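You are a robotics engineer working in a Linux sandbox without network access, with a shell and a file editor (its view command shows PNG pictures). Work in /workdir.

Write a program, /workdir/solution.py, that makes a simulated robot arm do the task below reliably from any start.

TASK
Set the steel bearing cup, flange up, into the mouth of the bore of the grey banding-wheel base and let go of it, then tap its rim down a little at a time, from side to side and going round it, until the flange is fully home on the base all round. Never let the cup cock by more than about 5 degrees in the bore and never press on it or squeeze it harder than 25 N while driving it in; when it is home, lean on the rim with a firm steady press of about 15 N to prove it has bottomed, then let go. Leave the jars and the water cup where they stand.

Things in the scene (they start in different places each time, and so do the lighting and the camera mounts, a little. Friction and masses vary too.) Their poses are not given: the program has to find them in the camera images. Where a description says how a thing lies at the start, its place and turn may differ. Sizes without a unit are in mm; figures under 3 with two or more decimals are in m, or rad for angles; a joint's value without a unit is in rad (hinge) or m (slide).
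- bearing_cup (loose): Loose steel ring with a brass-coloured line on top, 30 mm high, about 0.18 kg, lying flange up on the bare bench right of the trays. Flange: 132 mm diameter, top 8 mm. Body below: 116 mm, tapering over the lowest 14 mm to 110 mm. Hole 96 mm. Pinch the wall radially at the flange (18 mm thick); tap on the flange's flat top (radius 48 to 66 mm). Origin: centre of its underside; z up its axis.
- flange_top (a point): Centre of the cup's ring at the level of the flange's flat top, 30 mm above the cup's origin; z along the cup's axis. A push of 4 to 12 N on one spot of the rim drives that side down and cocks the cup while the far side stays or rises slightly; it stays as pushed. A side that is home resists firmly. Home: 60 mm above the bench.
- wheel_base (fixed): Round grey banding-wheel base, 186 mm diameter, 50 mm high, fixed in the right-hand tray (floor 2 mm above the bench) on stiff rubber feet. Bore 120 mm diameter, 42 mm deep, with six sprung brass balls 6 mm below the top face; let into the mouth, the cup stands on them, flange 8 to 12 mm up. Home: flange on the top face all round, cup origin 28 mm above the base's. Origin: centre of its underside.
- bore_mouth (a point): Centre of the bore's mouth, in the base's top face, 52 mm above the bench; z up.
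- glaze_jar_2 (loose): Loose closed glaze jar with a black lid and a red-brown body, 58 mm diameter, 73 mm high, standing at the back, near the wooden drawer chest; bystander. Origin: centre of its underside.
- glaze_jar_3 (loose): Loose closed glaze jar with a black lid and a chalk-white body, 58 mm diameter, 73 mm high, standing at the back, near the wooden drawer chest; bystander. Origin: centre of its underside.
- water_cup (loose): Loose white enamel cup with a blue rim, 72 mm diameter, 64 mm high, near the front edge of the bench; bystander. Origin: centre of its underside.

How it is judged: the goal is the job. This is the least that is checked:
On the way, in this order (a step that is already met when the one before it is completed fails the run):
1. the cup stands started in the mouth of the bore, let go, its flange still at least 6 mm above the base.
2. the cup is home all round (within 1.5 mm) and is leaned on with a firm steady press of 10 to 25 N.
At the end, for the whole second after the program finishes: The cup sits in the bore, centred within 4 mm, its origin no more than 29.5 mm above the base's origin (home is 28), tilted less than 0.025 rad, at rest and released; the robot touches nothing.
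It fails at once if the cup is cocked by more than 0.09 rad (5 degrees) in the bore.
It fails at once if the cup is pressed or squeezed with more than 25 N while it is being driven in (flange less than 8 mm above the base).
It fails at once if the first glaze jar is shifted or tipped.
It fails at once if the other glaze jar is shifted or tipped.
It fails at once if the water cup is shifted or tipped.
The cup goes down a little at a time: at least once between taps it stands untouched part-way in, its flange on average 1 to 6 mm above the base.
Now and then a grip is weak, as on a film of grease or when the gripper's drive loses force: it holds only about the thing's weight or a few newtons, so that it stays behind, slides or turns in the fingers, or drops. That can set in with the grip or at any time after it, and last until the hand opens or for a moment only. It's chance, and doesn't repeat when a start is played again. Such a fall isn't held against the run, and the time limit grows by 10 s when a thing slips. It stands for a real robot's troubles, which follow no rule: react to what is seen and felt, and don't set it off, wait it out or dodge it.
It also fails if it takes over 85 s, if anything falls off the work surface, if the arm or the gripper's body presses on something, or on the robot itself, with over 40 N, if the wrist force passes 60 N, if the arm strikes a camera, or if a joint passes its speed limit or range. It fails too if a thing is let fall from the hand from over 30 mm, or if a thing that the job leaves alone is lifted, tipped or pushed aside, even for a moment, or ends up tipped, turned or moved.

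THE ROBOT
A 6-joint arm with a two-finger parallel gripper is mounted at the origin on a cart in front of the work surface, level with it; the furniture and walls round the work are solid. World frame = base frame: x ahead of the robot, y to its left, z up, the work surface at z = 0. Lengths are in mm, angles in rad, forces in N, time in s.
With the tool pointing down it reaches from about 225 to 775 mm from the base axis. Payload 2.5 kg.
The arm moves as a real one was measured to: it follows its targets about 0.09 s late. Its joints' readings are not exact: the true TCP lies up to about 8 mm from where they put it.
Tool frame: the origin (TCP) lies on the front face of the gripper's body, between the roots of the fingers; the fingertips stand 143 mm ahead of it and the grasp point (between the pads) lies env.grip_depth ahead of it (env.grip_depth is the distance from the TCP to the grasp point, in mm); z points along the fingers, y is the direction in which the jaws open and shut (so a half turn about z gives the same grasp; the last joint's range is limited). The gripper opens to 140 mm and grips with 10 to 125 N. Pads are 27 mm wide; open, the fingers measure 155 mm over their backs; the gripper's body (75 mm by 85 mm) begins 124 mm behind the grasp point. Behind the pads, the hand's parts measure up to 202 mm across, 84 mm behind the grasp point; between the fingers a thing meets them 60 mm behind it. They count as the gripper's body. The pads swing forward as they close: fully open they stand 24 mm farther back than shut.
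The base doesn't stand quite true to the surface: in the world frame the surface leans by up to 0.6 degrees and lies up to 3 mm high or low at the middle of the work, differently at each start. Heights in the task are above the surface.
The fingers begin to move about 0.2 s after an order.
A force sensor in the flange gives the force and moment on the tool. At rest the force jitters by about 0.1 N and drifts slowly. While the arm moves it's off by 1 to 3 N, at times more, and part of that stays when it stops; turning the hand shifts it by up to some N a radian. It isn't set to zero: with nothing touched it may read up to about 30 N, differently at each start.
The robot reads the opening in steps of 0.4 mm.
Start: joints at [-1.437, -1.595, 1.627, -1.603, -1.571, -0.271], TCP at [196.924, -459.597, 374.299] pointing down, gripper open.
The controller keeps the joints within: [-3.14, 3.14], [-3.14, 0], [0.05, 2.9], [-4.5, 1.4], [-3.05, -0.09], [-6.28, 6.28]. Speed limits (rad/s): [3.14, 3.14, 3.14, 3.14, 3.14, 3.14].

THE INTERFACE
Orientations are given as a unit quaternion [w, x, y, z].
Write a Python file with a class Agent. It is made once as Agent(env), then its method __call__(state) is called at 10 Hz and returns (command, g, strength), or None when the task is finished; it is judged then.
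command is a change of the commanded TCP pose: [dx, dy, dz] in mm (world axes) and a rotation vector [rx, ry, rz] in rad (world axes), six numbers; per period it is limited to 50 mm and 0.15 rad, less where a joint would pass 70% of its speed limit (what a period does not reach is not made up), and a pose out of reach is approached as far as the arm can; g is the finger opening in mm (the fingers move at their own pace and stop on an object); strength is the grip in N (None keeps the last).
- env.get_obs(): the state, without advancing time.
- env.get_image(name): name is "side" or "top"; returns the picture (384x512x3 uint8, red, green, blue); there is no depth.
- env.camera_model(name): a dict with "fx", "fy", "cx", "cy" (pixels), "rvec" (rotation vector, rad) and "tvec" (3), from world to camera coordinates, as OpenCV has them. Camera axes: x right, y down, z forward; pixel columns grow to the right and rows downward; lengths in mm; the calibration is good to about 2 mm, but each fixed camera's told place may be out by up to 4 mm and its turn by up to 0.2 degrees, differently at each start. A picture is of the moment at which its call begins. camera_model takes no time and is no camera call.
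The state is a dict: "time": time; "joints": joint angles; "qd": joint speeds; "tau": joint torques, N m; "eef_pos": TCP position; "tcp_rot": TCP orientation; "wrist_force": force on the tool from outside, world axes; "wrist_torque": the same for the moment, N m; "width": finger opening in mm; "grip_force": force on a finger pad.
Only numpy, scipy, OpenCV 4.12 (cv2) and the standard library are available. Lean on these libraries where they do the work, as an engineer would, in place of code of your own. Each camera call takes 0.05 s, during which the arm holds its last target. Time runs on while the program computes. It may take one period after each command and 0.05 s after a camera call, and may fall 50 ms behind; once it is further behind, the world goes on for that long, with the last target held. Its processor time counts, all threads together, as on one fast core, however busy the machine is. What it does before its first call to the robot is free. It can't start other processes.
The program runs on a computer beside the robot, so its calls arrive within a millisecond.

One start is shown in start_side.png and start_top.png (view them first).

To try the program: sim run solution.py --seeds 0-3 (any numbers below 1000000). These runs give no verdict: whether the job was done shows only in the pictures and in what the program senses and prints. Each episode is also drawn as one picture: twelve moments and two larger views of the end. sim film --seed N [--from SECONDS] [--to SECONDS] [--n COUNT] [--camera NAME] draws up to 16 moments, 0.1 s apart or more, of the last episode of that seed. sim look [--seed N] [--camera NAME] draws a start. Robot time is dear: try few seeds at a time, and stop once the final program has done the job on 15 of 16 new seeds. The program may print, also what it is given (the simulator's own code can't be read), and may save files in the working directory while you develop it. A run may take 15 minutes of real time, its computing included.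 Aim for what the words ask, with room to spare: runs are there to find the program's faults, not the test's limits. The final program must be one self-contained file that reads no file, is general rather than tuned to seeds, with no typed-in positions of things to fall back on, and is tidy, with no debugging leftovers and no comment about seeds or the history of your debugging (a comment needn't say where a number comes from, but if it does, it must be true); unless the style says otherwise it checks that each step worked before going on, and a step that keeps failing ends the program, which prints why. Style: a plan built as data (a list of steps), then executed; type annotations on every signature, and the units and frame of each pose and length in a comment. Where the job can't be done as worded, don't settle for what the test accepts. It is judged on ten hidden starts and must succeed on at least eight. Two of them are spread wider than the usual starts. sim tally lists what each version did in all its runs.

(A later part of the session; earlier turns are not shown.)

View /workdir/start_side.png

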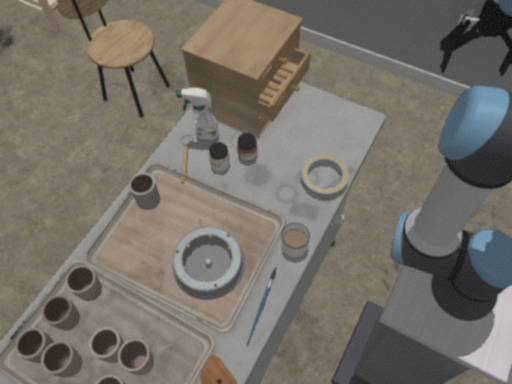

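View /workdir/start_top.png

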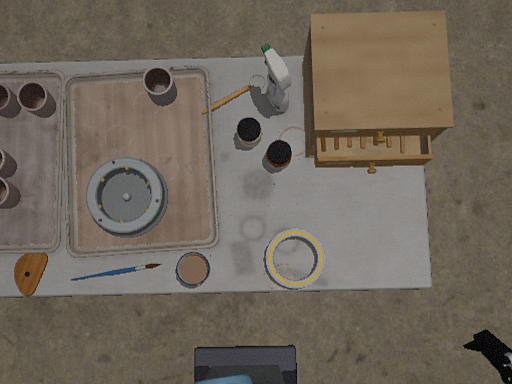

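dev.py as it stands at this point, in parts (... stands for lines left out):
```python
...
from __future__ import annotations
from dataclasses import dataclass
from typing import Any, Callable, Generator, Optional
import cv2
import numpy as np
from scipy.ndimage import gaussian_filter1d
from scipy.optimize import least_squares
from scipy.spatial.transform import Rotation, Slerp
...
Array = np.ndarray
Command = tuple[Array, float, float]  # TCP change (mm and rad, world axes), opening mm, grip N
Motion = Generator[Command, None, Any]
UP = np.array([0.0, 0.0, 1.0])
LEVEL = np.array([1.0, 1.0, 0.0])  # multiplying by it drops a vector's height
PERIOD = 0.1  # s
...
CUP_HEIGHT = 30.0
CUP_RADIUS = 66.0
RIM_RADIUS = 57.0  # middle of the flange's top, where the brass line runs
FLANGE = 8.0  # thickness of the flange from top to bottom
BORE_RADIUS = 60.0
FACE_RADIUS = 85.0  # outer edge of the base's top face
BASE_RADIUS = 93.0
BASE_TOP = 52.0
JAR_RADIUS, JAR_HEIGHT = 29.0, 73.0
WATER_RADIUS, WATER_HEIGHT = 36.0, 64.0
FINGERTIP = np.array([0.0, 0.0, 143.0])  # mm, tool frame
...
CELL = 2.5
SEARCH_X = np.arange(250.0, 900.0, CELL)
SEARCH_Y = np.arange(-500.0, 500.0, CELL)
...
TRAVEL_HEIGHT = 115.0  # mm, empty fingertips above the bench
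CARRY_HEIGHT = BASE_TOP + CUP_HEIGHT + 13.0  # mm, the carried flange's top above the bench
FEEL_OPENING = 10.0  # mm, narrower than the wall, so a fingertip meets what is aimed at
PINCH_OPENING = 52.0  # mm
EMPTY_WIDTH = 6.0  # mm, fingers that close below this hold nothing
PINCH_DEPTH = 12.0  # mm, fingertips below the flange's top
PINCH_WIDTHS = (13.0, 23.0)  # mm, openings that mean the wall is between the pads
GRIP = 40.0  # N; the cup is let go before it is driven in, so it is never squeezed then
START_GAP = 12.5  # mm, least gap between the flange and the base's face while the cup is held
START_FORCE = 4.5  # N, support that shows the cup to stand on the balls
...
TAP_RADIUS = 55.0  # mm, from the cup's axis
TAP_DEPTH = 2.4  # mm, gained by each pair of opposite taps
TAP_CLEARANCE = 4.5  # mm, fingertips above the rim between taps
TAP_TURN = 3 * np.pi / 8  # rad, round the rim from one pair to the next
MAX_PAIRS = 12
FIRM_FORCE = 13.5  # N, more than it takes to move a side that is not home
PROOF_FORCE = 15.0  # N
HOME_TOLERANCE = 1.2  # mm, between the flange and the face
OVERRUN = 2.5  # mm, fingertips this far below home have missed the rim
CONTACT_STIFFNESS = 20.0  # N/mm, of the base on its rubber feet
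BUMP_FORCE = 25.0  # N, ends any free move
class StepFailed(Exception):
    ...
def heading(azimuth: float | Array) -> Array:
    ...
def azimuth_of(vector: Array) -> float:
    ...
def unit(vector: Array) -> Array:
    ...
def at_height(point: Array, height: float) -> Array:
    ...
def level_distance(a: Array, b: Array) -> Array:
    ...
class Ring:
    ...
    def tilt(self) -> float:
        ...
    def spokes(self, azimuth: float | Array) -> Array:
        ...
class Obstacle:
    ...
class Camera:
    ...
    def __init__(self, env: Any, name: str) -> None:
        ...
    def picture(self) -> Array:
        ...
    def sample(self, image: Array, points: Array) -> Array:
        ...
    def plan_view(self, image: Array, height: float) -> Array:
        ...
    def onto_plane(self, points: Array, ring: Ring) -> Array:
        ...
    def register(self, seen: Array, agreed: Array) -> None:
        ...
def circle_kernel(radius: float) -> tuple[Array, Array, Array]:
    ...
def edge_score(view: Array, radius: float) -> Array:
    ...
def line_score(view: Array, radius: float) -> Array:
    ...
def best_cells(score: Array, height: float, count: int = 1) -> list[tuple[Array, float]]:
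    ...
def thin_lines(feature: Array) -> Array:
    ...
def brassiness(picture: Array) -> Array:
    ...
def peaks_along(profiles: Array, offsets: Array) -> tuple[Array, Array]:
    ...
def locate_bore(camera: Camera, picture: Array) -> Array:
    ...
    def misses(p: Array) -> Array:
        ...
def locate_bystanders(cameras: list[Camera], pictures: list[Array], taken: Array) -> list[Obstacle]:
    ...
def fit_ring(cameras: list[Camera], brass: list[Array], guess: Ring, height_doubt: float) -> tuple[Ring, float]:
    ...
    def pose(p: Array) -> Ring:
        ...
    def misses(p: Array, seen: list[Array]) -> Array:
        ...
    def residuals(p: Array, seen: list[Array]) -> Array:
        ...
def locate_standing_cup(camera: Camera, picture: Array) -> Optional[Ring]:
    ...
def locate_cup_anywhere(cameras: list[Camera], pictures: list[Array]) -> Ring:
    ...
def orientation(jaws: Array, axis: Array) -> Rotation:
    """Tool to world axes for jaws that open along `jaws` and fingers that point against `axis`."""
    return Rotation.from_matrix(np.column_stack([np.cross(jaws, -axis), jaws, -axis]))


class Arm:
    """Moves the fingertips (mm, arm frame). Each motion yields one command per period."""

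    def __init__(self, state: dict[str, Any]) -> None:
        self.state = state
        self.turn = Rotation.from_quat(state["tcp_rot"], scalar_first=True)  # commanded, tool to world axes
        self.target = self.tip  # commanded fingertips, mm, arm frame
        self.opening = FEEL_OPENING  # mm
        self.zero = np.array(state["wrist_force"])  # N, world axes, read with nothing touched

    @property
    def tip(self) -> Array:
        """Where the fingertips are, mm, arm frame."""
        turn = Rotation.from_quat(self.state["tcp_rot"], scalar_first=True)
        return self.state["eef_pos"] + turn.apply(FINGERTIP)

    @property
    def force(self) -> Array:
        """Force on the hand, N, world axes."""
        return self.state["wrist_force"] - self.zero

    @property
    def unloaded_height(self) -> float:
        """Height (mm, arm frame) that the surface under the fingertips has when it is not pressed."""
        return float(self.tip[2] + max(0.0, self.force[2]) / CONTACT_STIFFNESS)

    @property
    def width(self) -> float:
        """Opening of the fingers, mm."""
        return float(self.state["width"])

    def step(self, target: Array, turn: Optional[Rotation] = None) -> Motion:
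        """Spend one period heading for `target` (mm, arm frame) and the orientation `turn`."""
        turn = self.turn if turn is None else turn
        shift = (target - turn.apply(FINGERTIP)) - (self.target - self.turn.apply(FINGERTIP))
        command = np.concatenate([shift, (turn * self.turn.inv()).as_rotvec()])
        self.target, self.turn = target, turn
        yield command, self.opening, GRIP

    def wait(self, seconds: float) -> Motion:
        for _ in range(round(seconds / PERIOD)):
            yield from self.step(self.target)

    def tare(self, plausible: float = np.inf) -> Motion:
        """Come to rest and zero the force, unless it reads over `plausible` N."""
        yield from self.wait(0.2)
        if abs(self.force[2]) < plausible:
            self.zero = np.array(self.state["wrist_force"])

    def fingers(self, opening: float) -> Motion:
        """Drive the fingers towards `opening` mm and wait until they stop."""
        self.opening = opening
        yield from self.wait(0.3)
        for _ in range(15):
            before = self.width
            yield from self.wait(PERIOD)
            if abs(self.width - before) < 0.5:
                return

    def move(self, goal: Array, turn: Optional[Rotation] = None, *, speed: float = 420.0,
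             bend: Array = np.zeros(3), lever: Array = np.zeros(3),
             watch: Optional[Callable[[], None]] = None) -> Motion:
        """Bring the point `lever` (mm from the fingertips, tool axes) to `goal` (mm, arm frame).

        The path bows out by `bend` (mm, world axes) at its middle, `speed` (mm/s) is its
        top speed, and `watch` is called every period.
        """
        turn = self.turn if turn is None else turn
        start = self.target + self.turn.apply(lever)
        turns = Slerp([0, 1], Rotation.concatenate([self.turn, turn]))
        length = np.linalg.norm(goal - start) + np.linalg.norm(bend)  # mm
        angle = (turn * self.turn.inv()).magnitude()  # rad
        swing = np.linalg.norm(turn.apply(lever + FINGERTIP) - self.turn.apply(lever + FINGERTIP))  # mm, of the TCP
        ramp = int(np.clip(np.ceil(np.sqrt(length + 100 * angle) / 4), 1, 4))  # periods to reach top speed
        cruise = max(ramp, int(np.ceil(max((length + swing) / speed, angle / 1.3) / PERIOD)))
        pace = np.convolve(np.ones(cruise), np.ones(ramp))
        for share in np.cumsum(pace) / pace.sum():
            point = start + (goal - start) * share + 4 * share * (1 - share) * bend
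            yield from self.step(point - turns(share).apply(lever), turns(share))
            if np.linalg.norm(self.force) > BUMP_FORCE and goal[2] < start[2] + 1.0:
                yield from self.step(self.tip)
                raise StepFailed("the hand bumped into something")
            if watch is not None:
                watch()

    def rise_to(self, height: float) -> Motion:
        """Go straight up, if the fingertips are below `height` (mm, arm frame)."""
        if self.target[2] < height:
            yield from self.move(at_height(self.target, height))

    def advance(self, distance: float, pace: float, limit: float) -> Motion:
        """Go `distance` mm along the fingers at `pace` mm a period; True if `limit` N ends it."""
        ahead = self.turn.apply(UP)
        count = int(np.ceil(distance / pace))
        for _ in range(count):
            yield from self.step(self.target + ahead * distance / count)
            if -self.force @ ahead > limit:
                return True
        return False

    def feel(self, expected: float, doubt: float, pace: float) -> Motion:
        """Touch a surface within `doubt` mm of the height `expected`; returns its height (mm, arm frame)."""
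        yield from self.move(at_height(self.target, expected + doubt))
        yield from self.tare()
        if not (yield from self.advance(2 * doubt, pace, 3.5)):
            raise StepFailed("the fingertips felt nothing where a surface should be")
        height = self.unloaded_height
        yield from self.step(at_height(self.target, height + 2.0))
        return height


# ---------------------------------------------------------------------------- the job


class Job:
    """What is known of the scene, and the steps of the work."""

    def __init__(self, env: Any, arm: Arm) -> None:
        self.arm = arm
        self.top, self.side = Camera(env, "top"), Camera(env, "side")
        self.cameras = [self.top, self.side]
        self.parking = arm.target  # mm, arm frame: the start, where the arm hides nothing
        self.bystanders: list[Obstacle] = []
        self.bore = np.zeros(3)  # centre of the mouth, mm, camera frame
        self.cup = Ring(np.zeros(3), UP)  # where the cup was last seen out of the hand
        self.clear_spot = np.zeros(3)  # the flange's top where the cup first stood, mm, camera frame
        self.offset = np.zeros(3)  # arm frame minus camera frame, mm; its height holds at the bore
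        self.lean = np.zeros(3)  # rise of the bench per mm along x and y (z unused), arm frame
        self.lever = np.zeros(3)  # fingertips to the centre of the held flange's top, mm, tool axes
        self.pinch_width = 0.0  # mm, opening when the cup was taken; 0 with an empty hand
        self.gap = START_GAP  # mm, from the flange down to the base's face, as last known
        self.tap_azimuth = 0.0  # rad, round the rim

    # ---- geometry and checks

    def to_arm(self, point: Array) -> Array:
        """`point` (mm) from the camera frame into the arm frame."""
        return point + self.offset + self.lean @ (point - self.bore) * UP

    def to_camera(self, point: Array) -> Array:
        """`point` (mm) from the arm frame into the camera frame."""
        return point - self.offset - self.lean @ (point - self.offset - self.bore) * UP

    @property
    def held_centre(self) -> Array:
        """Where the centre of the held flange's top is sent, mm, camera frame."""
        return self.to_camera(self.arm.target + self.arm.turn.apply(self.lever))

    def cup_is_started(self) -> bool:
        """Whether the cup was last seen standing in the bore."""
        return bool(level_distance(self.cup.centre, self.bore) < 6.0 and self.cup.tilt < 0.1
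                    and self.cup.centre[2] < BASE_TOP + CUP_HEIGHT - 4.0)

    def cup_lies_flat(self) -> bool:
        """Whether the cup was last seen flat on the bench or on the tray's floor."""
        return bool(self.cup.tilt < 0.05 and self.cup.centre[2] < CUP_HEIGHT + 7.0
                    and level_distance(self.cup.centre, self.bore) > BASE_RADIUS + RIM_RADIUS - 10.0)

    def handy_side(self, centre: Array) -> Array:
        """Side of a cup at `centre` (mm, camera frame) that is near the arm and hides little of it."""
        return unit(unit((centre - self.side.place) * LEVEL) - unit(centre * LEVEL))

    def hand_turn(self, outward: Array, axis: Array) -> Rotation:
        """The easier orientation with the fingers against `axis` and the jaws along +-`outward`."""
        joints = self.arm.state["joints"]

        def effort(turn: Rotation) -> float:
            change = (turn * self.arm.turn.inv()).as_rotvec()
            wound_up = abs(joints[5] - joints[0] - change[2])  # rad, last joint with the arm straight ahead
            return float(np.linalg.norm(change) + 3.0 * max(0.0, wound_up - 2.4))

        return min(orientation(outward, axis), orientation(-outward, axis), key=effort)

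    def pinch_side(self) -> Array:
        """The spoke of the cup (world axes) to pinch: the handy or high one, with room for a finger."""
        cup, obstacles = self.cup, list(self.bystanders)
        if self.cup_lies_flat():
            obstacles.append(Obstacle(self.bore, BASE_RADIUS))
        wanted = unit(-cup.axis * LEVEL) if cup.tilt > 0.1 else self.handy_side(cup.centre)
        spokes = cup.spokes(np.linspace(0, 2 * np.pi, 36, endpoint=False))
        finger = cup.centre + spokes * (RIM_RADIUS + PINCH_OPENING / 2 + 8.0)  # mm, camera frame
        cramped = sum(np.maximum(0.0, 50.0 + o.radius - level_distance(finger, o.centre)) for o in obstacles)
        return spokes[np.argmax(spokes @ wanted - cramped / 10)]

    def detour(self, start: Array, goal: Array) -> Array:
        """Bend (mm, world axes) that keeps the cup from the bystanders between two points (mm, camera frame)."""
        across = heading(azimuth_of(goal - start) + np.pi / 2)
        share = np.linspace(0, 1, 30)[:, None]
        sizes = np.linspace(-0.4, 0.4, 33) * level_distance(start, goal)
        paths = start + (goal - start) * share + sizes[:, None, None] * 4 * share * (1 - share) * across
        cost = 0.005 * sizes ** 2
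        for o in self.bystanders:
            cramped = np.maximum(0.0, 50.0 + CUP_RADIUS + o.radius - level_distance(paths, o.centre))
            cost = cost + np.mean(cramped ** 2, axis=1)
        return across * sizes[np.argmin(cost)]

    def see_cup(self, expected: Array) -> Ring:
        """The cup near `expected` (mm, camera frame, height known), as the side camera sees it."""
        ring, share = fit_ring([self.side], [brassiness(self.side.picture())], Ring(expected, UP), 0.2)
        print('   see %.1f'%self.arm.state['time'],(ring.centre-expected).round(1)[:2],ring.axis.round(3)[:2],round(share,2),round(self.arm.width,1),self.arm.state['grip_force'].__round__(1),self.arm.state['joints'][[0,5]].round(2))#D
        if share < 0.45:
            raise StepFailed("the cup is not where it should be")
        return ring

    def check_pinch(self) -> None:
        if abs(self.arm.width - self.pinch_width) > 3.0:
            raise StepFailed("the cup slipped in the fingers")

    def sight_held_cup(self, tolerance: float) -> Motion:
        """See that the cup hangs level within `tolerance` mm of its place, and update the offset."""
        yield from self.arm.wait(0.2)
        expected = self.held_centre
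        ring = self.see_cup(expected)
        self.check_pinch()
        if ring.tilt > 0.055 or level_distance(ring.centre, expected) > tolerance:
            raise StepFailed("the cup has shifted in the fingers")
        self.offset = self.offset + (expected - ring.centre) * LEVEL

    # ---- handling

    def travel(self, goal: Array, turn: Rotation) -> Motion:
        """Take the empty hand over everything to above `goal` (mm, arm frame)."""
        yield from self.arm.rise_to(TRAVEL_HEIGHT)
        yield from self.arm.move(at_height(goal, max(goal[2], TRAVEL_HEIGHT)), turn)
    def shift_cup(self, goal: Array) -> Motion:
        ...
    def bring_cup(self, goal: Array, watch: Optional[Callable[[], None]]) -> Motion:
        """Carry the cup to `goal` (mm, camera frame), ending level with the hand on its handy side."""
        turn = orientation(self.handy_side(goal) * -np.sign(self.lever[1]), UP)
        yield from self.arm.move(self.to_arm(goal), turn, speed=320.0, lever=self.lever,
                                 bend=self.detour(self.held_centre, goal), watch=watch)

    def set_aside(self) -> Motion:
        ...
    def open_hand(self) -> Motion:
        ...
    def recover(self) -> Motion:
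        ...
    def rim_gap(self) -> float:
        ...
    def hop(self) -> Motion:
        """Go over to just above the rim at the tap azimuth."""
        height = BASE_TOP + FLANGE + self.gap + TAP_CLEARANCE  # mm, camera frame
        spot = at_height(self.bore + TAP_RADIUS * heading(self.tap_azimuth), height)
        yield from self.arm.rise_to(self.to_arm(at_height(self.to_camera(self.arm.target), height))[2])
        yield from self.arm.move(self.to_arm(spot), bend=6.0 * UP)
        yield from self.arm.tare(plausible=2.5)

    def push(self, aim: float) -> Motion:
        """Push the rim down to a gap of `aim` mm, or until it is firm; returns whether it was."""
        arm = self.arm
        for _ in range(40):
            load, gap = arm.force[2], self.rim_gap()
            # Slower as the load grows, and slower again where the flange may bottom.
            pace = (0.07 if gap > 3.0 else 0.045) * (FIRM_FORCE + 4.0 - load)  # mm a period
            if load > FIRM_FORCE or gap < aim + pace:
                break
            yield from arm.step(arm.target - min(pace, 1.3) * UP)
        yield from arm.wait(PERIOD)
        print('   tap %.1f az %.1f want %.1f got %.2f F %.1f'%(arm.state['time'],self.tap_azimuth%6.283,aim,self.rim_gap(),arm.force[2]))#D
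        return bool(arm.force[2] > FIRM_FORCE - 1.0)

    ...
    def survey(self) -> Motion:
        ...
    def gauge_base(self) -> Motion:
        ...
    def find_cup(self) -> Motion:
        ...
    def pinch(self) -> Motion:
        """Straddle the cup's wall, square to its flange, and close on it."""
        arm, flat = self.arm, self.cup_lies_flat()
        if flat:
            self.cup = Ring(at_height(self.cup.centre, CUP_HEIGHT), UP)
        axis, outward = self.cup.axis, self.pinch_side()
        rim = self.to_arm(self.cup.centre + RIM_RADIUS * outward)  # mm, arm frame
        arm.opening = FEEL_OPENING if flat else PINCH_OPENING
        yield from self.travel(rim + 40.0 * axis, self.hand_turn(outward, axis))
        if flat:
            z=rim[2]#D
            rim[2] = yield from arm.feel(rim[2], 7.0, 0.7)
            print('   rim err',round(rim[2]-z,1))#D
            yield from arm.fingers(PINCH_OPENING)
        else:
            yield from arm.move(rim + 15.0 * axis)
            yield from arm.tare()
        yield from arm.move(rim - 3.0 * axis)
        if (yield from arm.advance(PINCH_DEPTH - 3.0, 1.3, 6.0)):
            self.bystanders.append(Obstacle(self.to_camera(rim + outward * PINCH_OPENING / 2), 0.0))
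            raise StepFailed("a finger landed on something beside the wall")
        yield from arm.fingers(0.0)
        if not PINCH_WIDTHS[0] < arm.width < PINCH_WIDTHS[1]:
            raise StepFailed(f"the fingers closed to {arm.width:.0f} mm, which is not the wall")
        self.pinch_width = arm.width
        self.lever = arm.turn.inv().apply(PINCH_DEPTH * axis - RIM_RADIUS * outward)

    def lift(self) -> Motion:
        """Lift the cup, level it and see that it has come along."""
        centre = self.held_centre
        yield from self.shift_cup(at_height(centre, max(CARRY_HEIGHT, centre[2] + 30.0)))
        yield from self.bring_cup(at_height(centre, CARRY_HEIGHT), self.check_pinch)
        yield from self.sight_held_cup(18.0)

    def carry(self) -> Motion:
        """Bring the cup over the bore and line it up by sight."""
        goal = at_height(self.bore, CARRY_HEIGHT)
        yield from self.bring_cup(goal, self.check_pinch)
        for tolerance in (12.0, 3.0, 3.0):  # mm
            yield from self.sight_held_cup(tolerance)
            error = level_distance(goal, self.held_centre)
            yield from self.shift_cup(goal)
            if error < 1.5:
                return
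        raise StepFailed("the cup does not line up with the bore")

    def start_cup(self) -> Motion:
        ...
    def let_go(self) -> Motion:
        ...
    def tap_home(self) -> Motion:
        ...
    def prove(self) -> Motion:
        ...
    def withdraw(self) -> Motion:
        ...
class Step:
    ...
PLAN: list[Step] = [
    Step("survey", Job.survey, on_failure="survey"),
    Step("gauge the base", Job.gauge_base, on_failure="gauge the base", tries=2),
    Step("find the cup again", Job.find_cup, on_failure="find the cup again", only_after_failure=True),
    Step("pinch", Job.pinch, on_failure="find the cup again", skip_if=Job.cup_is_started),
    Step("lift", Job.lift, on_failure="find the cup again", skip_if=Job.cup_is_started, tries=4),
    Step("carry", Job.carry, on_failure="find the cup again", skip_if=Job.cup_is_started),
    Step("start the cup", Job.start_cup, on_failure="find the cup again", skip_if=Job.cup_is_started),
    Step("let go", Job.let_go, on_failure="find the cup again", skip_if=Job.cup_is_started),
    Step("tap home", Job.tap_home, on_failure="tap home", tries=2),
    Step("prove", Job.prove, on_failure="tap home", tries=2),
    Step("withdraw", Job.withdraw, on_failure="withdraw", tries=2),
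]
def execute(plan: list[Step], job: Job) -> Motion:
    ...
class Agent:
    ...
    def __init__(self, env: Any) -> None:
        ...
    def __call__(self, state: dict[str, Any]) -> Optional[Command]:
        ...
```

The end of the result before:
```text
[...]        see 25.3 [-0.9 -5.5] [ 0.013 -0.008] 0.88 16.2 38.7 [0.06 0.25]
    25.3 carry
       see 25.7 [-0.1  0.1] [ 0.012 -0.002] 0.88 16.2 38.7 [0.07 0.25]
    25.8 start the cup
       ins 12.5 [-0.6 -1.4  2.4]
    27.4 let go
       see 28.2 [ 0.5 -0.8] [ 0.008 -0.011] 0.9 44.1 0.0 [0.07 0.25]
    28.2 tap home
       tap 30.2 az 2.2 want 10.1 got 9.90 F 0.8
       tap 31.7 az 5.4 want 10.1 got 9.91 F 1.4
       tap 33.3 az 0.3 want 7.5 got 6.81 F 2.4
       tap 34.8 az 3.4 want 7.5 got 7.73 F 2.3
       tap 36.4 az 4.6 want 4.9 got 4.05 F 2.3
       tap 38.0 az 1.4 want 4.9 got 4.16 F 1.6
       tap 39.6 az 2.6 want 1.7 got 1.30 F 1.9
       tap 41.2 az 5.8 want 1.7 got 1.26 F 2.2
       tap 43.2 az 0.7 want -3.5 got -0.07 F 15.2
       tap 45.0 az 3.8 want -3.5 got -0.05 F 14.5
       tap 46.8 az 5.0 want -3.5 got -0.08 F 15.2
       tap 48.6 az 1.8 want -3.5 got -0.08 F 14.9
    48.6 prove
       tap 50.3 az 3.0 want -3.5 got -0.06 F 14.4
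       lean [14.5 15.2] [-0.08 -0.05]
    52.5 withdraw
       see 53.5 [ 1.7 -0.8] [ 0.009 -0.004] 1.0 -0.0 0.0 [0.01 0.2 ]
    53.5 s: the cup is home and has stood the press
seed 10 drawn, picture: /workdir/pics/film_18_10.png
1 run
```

```bash
cd /workdir; python3 - <<'E'
s=open('dev.py').read()
def R(a,b,n=1):
    global s
    assert s.count(a)>=1,a
    assert n==0 or s.count(a)==n,(a,s.count(a))
    s=s.replace(a,b)
def between(a,b,new):
    global s
    i=s.index(a);j=s.index(b,i);s=s[:i]+new+s[j:]
R("        self.pinch_width = 0.0  # mm, opening when","        self.sag = Rotation.identity()  # how the held cup has turned in the fingers, tool axes\n        self.pinch_width = 0.0  # mm, opening when")
between("    def sight_held_cup","    # ---- handling",'''    def sight_held_cup(self, max_shift: float, max_tilt: float) -> Motion:
        """See how the cup hangs, and update the offset and the sag; returns its tilt (rad).

        It must be within `max_shift` mm of its place and `max_tilt` rad of level.
        """
        yield from self.arm.wait(0.2)
        ring = self.see_cup(self.held_centre)
        self.check_pinch()
        if ring.tilt > max_tilt or level_distance(ring.centre, self.held_centre) > max_shift:
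            raise StepFailed("the cup has shifted in the fingers")
        sag = Rotation.from_rotvec(self.arm.turn.inv().apply(np.cross(UP, ring.axis)))
        self.sag, self.lever = sag * self.sag, sag.apply(self.lever)
        self.offset = self.offset + (self.held_centre - ring.centre) * LEVEL
        return ring.tilt

''')
R("-np.sign(self.lever[1]), UP)\n","-np.sign(self.lever[1]), UP) * self.sag.inv()\n")
R("        self.pinch_width = arm.width\n","        self.pinch_width, self.sag = arm.width, Rotation.identity()\n")
R("sight_held_cup(18.0)","sight_held_cup(18.0, 0.09)")
R('''        for tolerance in (12.0, 3.0, 3.0):  # mm
            yield from self.sight_held_cup(tolerance)
            error = level_distance(goal, self.held_centre)
            yield from self.shift_cup(goal)
            if error < 1.5:''','''        for max_shift in (12.0, 4.0, 4.0):  # mm
            tilt = yield from self.sight_held_cup(max_shift, 0.05)
            error = level_distance(goal, self.held_centre)
            yield from self.bring_cup(goal, self.check_pinch)
            if error < 1.5 and tilt < 0.02:''')
R("yield from self.arm.move(self.to_arm(spot), bend=6.0 * UP)","yield from self.arm.move(self.to_arm(spot), self.hand_turn(self.handy_side(self.bore), UP), bend=6.0 * UP)")
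open('dev.py','w').write(s)
E
grep -v '#D2' dev.py | sed "s/        print('   tap %.1f/        if aim<0: print('   tap %.1f/" > run.py; sim run run.py --seeds 20-27 | grep -v drawn
```

```text
seed 20: ran (45.94 s, 0.39 s of it while the program computed)
  peaks (forces smoothed over 0.04 s; joint_speed as a share of its limit): {'wrist_N': 16.64, 'joint_speed': 0.36}
  printed:
    0.0 survey
       [[606.0, 250.0, 52.0], [565.0, -120.0, 30.0]] [[415.0, 85.0], [672.5, -50.0], [702.5, -135.0], [840.0, 160.0], [807.5, 442.5]]
    0.1 gauge the base
       face [ 1.11000e-02 -4.00000e-03  5.62814e+01]
    8.8 pinch
       rim err 0.9
    13.9 lift
       see 14.7 [-3.7 -1.5] [-0.003  0.017] 0.9 16.5 38.8 [-0.55  0.12]
    14.7 carry
       see 16.6 [-0.9 -3.2] [0.007 0.009] 0.88 16.5 38.8 [0.09 0.26]
       see 17.0 [ 0.3 -0.3] [-0.006 -0.004] 0.88 16.5 38.8 [0.09 0.26]
    17.1 start the cup
       ins 12.5 [-0.2 -2.4  1.9]
    18.7 let go
       see 19.5 [ 0.1 -0.8] [ 0.001 -0.005] 0.89 44.1 0.0 [0.09 0.26]
    19.5 tap home
       tap 34.3 az 0.2 want -3.5 got 0.12 F 14.6
       tap 36.2 az 3.3 want -3.5 got -0.01 F 15.2
       tap 37.9 az 4.5 want -3.5 got 0.09 F 15.6
       tap 39.6 az 1.3 want -3.5 got 0.04 F 14.1
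    39.6 prove
       tap 41.3 az 2.5 want -3.5 got 0.07 F 15.7
       lean [14.7 15.4] [0.06 0.09]
    43.5 withdraw
       see 44.6 [ 0.9 -0.7] [-0.002  0.011] 1.0 -0.0 0.0 [0.05 0.21]
    44.6 s: the cup is home and has stood the press
seed 21: ran (44.73 s, 0.28 s of it while the program computed)
  peaks (forces smoothed over 0.04 s; joint_speed as a share of its limit): {'wrist_N': 16.75, 'joint_speed': 0.35}
  printed:
    0.0 survey
       [[611.0, 199.0, 52.0], [516.0, -124.0, 30.0]] [[410.0, 100.0], [560.0, -10.0], [722.5, -75.0], [807.5, 450.0], [837.5, 167.5]]
    0.1 gauge the base
       face [-3.7000e-03 -3.0000e-03  5.7239e+01]
    8.2 pinch
       rim err 0.7
    13.3 lift
       see 14.1 [-6.   4.8] [0.02  0.006] 0.9 16.5 41.0 [-0.6   0.13]
    14.1 carry
       see 16.1 [ 0.2 -3.3] [-0.004  0.003] 0.89 16.5 41.0 [0.   0.27]
       see 16.5 [ 0. -0.] [ 0.001 -0.003] 0.88 16.5 41.0 [0.   0.27]
    16.6 start the cup
       ins 12.5 [ 1.5 -1.9  2.1]
    18.2 let go
       see 19.0 [ 1.1 -0.5] [0.009 0.004] 0.9 44.1 0.0 [0.   0.28]
    19.0 tap home
       tap 33.6 az 2.0 want -3.5 got 0.11 F 14.9
       tap 35.4 az 5.1 want -3.5 got 0.07 F 14.9
       tap 37.2 az 0.0 want -3.5 got 0.05 F 15.6
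       tap 38.8 az 3.2 want -3.5 got 0.06 F 15.2
    38.8 prove
       tap 40.4 az 4.3 want -3.5 got 0.11 F 14.5
       lean [14.6 15.2] [0.09 0.12]
    42.6 withdraw
       see 43.4 [ 2.  -1.2] [0.018 0.002] 1.0 0.0 0.0 [-0.04  0.23]
    43.4 s: the cup is home and has stood the press
seed 22: ran (46.57 s, 0.42 s of it while the program computed)
  peaks (forces smoothed over 0.04 s; joint_speed as a share of its limit): {'wrist_N': 16.01, 'joint_speed': 0.39}
  printed:
    0.0 survey
       [[665.0, 228.0, 52.0], [496.0, -145.0, 30.0]] [[410.0, 95.0], [677.5, -40.0], [685.0, -127.5], [807.5, 445.0], [835.0, 162.5]]
    0.1 gauge the base
       face [ 1.30000e-03 -2.50000e-03  5.48011e+01]
    8.8 pinch
       rim err 0.2
    14.1 lift
       see 14.9 [-6.4  2.3] [0.038 0.001] 0.89 16.5 36.2 [-0.66  0.09]
    14.9 carry
       see 17.0 [ 0.2 -4.9] [0.004 0.006] 0.88 16.5 36.2 [0.04 0.22]
       see 17.3 [ 0.2 -0.1] [-0.002 -0.006] 0.88 16.5 36.1 [0.05 0.22]
    17.5 start the cup
       ins 12.5 [ 0.4 -1.5  1.3]
    19.1 let go
       see 19.9 [ 0.8 -0.8] [-0.    -0.011] 0.89 44.1 0.0 [0.05 0.22]
    19.9 tap home
       tap 34.6 az 6.3 want -3.5 got 0.21 F 14.5
       tap 36.6 az 3.1 want -3.5 got 0.04 F 15.1
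       tap 38.3 az 4.3 want -3.5 got 0.01 F 14.4
       tap 40.1 az 1.2 want -3.5 got 0.13 F 14.9
    40.1 prove
       tap 41.9 az 2.3 want -3.5 got 0.11 F 15.4
       lean [14.8 15.3] [0.09 0.11]
    44.1 withdraw
       see 45.2 [ 1.8 -0.8] [ 0.011 -0.002] 1.0 -0.0 0.0 [0.01 0.18]
    45.2 s: the cup is home and has stood the press
seed 23: ran (45.88 s, 0.42 s of it while the program computed)
  peaks (forces smoothed over 0.04 s; joint_speed as a share of its limit): {'wrist_N': 16.52, 'joint_speed': 0.4}
  printed:
    0.0 survey
       [[664.0, 197.0, 52.0], [536.0, -130.0, 30.0]] [[412.5, 120.0], [705.0, -42.5], [810.0, 447.5], [702.5, -135.0], [837.5, 162.5]]
    0.1 gauge the base
       face [ 8.80000e-03 -3.70000e-03  5.91628e+01]
    8.4 pinch
       rim err 0.7
    13.5 lift
       see 14.3 [-4.3  1. ] [0.038 0.004] 0.9 16.5 36.0 [-0.59  0.11]
    14.3 carry
       see 16.2 [ 0.6 -3.6] [-0.004  0.001] 0.88 16.5 36.0 [-0.    0.23]
       see 16.5 [ 0.1 -0.1] [-0.001 -0.   ] 0.88 16.5 36.0 [0.   0.23]
    16.7 start the cup
       ins 12.5 [-0.1  1.7  1.4]
    18.3 let go
       see 19.1 [0.3 0.6] [-0.009  0.001] 0.9 44.1 0.0 [0.01 0.23]
    19.1 tap home
       tap 33.9 az 4.6 want -3.5 got 0.04 F 15.2
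       tap 35.9 az 1.5 want -3.5 got -0.01 F 15.4
       tap 37.6 az 2.7 want -3.5 got 0.04 F 15.4
       tap 39.4 az 5.8 want -3.5 got -0.01 F 14.7
    39.4 prove
       tap 41.2 az 0.7 want -3.5 got 0.02 F 14.8
       lean [14.6 15.1] [0.   0.03]
    43.4 withdraw
       see 44.5 [1.4 0.2] [0.001 0.003] 1.0 0.0 0.0 [-0.04  0.19]
    44.5 s: the cup is home and has stood the press
seed 24: ran (44.98 s, 0.33 s of it while the program computed)
  peaks (forces smoothed over 0.04 s; joint_speed as a share of its limit): {'wrist_N': 16.55, 'joint_speed': 0.38}
  printed:
    0.0 survey
       [[651.0, 200.0, 52.0], [518.0, -104.0, 30.0]] [[405.0, 105.0], [722.5, -12.5], [700.0, -122.5], [810.0, 447.5], [840.0, 162.5]]
    0.1 gauge the base
       face [1.15000e-02 8.80000e-03 6.06879e+01]
    8.2 pinch
       rim err 0.1
    13.3 lift
       see 14.1 [-6.   2.2] [0.005 0.   ] 0.9 16.5 36.8 [-0.57  0.12]
    14.1 carry
       see 15.9 [ 0.6 -3.4] [ 0.001 -0.002] 0.89 16.5 36.8 [0.01 0.24]
       see 16.2 [0.  0.1] [-0.002  0.002] 0.89 16.5 36.8 [0.02 0.24]
    16.4 start the cup
       ins 12.5 [ 1.5 -1.3  1.4]
    18.0 let go
       see 18.8 [ 0.9 -0.6] [0.017 0.01 ] 0.89 44.1 0.0 [0.02 0.24]
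    18.8 tap home
       tap 33.5 az 2.1 want -3.5 got 0.08 F 15.6
       tap 35.4 az 5.2 want -3.5 got -0.13 F 14.5
       tap 37.2 az 0.1 want -3.5 got -0.16 F 14.6
       tap 38.9 az 3.3 want -3.5 got -0.04 F 15.8
    38.9 prove
       tap 40.6 az 4.4 want -3.5 got -0.07 F 15.1
       lean [14.8 15.2] [-0.08 -0.05]
    42.8 withdraw
       see 43.6 [ 1.6 -1.2] [-0.008 -0.008] 1.0 0.0 0.0 [-0.04  0.19]
    43.6 s: the cup is home and has stood the press
seed 25: ran (45.39 s, 0.34 s of it while the program computed)
  peaks (forces smoothed over 0.04 s; joint_speed as a share of its limit): {'wrist_N': 16.32, 'joint_speed': 0.36}
  printed:
    0.0 survey
       [[632.0, 172.0, 52.0], [480.0, -99.0, 30.0]] [[410.0, 130.0], [807.5, 447.5], [720.0, -42.5], [687.5, -132.5], [837.5, 165.0]]
    0.1 gauge the base
       face [-1.30000e-03 -3.20000e-03  5.65589e+01]
    8.2 pinch
       rim err 0.3
    13.4 lift
       see 14.2 [-7.6  3.3] [0.013 0.001] 0.89 16.5 39.6 [-0.6  0.1]
    14.2 carry
       see 15.9 [-0.7 -2.9] [-0.002 -0.   ] 0.88 16.5 39.6 [-0.04  0.22]
       see 16.2 [ 0. -0.] [0.002 0.004] 0.88 16.5 39.6 [-0.03  0.23]
    16.4 start the cup
       ins 12.5 [0.3 0.2 2.8]
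    18.0 let go
       see 18.8 [ 0.4 -0.5] [-0.006  0.005] 0.9 44.1 0.0 [-0.03  0.23]
    18.8 tap home
       tap 33.6 az 4.0 want -3.5 got 0.02 F 14.5
       tap 35.5 az 0.9 want -3.5 got -0.06 F 14.3
       tap 37.2 az 2.0 want -3.5 got 0.10 F 15.2
       tap 39.0 az 5.2 want -3.5 got -0.18 F 15.2
    39.0 prove
       tap 40.8 az 0.1 want -3.5 got -0.16 F 15.1
       lean [14.7 15.2] [-0.17 -0.14]
    43.0 withdraw
       see 44.0 [ 1.3 -0.7] [ 0.009 -0.002] 1.0 0.0 0.0 [-0.09  0.18]
    44.0 s: the cup is home and has stood the press
seed 26: ran (45.48 s, 0.33 s of it while the program computed)
  peaks (forces smoothed over 0.04 s; joint_speed as a share of its limit): {'wrist_N': 16.7, 'joint_speed': 0.36}
  printed:
    0.0 survey
       [[613.0, 223.0, 52.0], [484.0, -64.0, 30.0]] [[410.0, 135.0], [702.5, -30.0], [695.0, -132.5], [805.0, 447.5], [835.0, 167.5]]
    0.1 gauge the base
       face [ 4.10000e-03 -1.70000e-03  5.39344e+01]
    8.7 pinch
       rim err 0.7
    13.8 lift
       see 14.6 [-8.   5.8] [0.009 0.004] 0.9 16.5 42.9 [-0.53  0.13]
    14.6 carry
       see 16.3 [-0.5 -5.4] [0.001 0.   ] 0.88 16.5 42.9 [0.04 0.24]
       see 16.6 [ 0.1 -0.1] [0.002 0.002] 0.88 16.5 42.9 [0.05 0.25]
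    16.8 start the cup
       ins 12.5 [ 1.2 -1.1  2.1]
    18.4 let go
       see 19.2 [ 0.9 -0.9] [ 0.009 -0.003] 0.89 44.1 0.0 [0.05 0.25]
    19.2 tap home
       tap 33.9 az 1.3 want -3.5 got 0.13 F 15.5
       tap 35.8 az 4.4 want -3.5 got 0.01 F 15.5
       tap 37.6 az 5.6 want -3.5 got -0.07 F 15.3
       tap 39.3 az 2.5 want -3.5 got 0.05 F 15.4
    39.3 prove
       tap 40.9 az 3.7 want -3.5 got 0.07 F 15.3
       lean [14.8 15.4] [0.06 0.1 ]
    43.1 withdraw
       see 44.1 [ 2.  -1.1] [0.005 0.001] 1.0 0.0 0.0 [-0.   0.2]
    44.1 s: the cup is home and has stood the press
seed 27: ran (52.47 s, 0.52 s of it while the program computed)
  peaks (forces smoothed over 0.04 s; joint_speed as a share of its limit): {'wrist_N': 16.63, 'joint_speed': 0.4}
  printed:
    0.0 survey
       [[657.0, 201.0, 52.0], [441.0, -86.0, 30.0]] [[412.5, 102.5], [732.5, -27.5], [692.5, -120.0], [812.5, 447.5], [840.0, 162.5]]
    0.1 gauge the base
       face [1.17000e-02 8.10000e-03 6.16295e+01]
    8.3 pinch
       rim err 0.8
    13.5 lift
       see 14.3 [-7.6  7.4] [0.063 0.068] 0.9 16.5 39.0 [-0.63  0.09]
    14.3 s: 'lift' failed: the cup has shifted in the fingers
    16.1 find the cup again
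       quick Ring(centre=array([425.0938005 , -93.39394436,  29.99908131]), axis=array([-0.00571339, -0.00670833,  0.99996118]))
    16.2 pinch
       rim err 0.8
    20.2 lift
       see 21.0 [-6.1  3.1] [ 0.003 -0.004] 0.89 16.5 39.5 [-0.67  0.08]
    21.0 carry
       see 23.0 [ 0.7 -4.4] [-0.004  0.005] 0.88 16.5 39.5 [0.01 0.22]
       see 23.3 [ 0.2 -0.2] [0.005 0.001] 0.89 16.5 39.5 [0.02 0.23]
    23.5 start the cup
       ins 12.5 [ 0.8 -1.3  2.6]
    25.1 let go
       see 25.9 [ 0.1 -0.6] [-0.004  0.   ] 0.92 44.1 0.0 [0.02 0.23]
    25.9 tap home
       tap 40.5 az 4.7 want -3.5 got 0.02 F 14.7
       tap 42.5 az 1.5 want -3.5 got -0.01 F 14.7
       tap 44.2 az 2.7 want -3.5 got -0.05 F 14.6
       tap 46.0 az 5.9 want -3.5 got -0.02 F 14.4
    46.0 prove
       tap 47.8 az 0.8 want -3.5 got -0.13 F 14.0
       lean [14.  15.2] [-0.17 -0.13]
    50.0 withdraw
       see 51.1 [ 1.5 -1.1] [-0.007 -0.01 ] 1.0 0.0 0.0 [-0.03  0.18]
    51.1 s: the cup is home and has stood the press
8 run
```

```bash
cd /workdir; sim tally; sim look --seed 21 --camera top; sim film --seed 21 --from 14.2 --to 16.4 --n 12 --camera side
```

View /workdir/pics/look_21.png

View /workdir/pics/part_2_21.png

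```text
version 1, probe.py: 8 runs, on seeds 0-7; peak wrist force 0 N, highest fall 0 mm, largest shift of a thing to be left alone 0 mm
version 2, x1.py: 1 runs, on seeds 1; peak wrist force 19 N, highest fall 0 mm, largest shift of a thing to be left alone 0 mm
version 3, dev.py: 3 runs, on seeds 2-4; peak wrist force 17 N, highest fall 0 mm, largest shift of a thing to be left alone 0 mm
version 4, f1.py: 1 runs, on seeds 5; peak wrist force 23 N, highest fall 25 mm, largest shift of a thing to be left alone 0 mm
version 5, f2.py: 1 runs, on seeds 6; peak wrist force 19 N, highest fall 7 mm, largest shift of a thing to be left alone 0 mm
version 6, f3.py: 1 runs, on seeds 7; peak wrist force 17 N, highest fall 23 mm, largest shift of a thing to be left alone 0 mm
version 7, f2.py: 1 runs, on seeds 9; peak wrist force 18 N, highest fall 6 mm, largest shift of a thing to be left alone 0 mm
version 8, f1.py: 1 runs, on seeds 8; peak wrist force 17 N, highest fall 20 mm, largest shift of a thing to be left alone 0 mm
version 9, f3.py: 1 runs, on seeds 10; peak wrist force 17 N, highest fall 7 mm, largest shift of a thing to be left alone 0 mm
version 10, run.py: 8 runs, on seeds 20-27; peak wrist force 17 N, highest fall 9 mm, largest shift of a thing to be left alone 4 mm
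The program as it stands hasn't run.
picture: /workdir/pics/look_2.png
picture: /workdir/pics/part_2_21.png
```

```text
The path /workdir/pics/look_21.png does not exist. Please provide a valid path.
```

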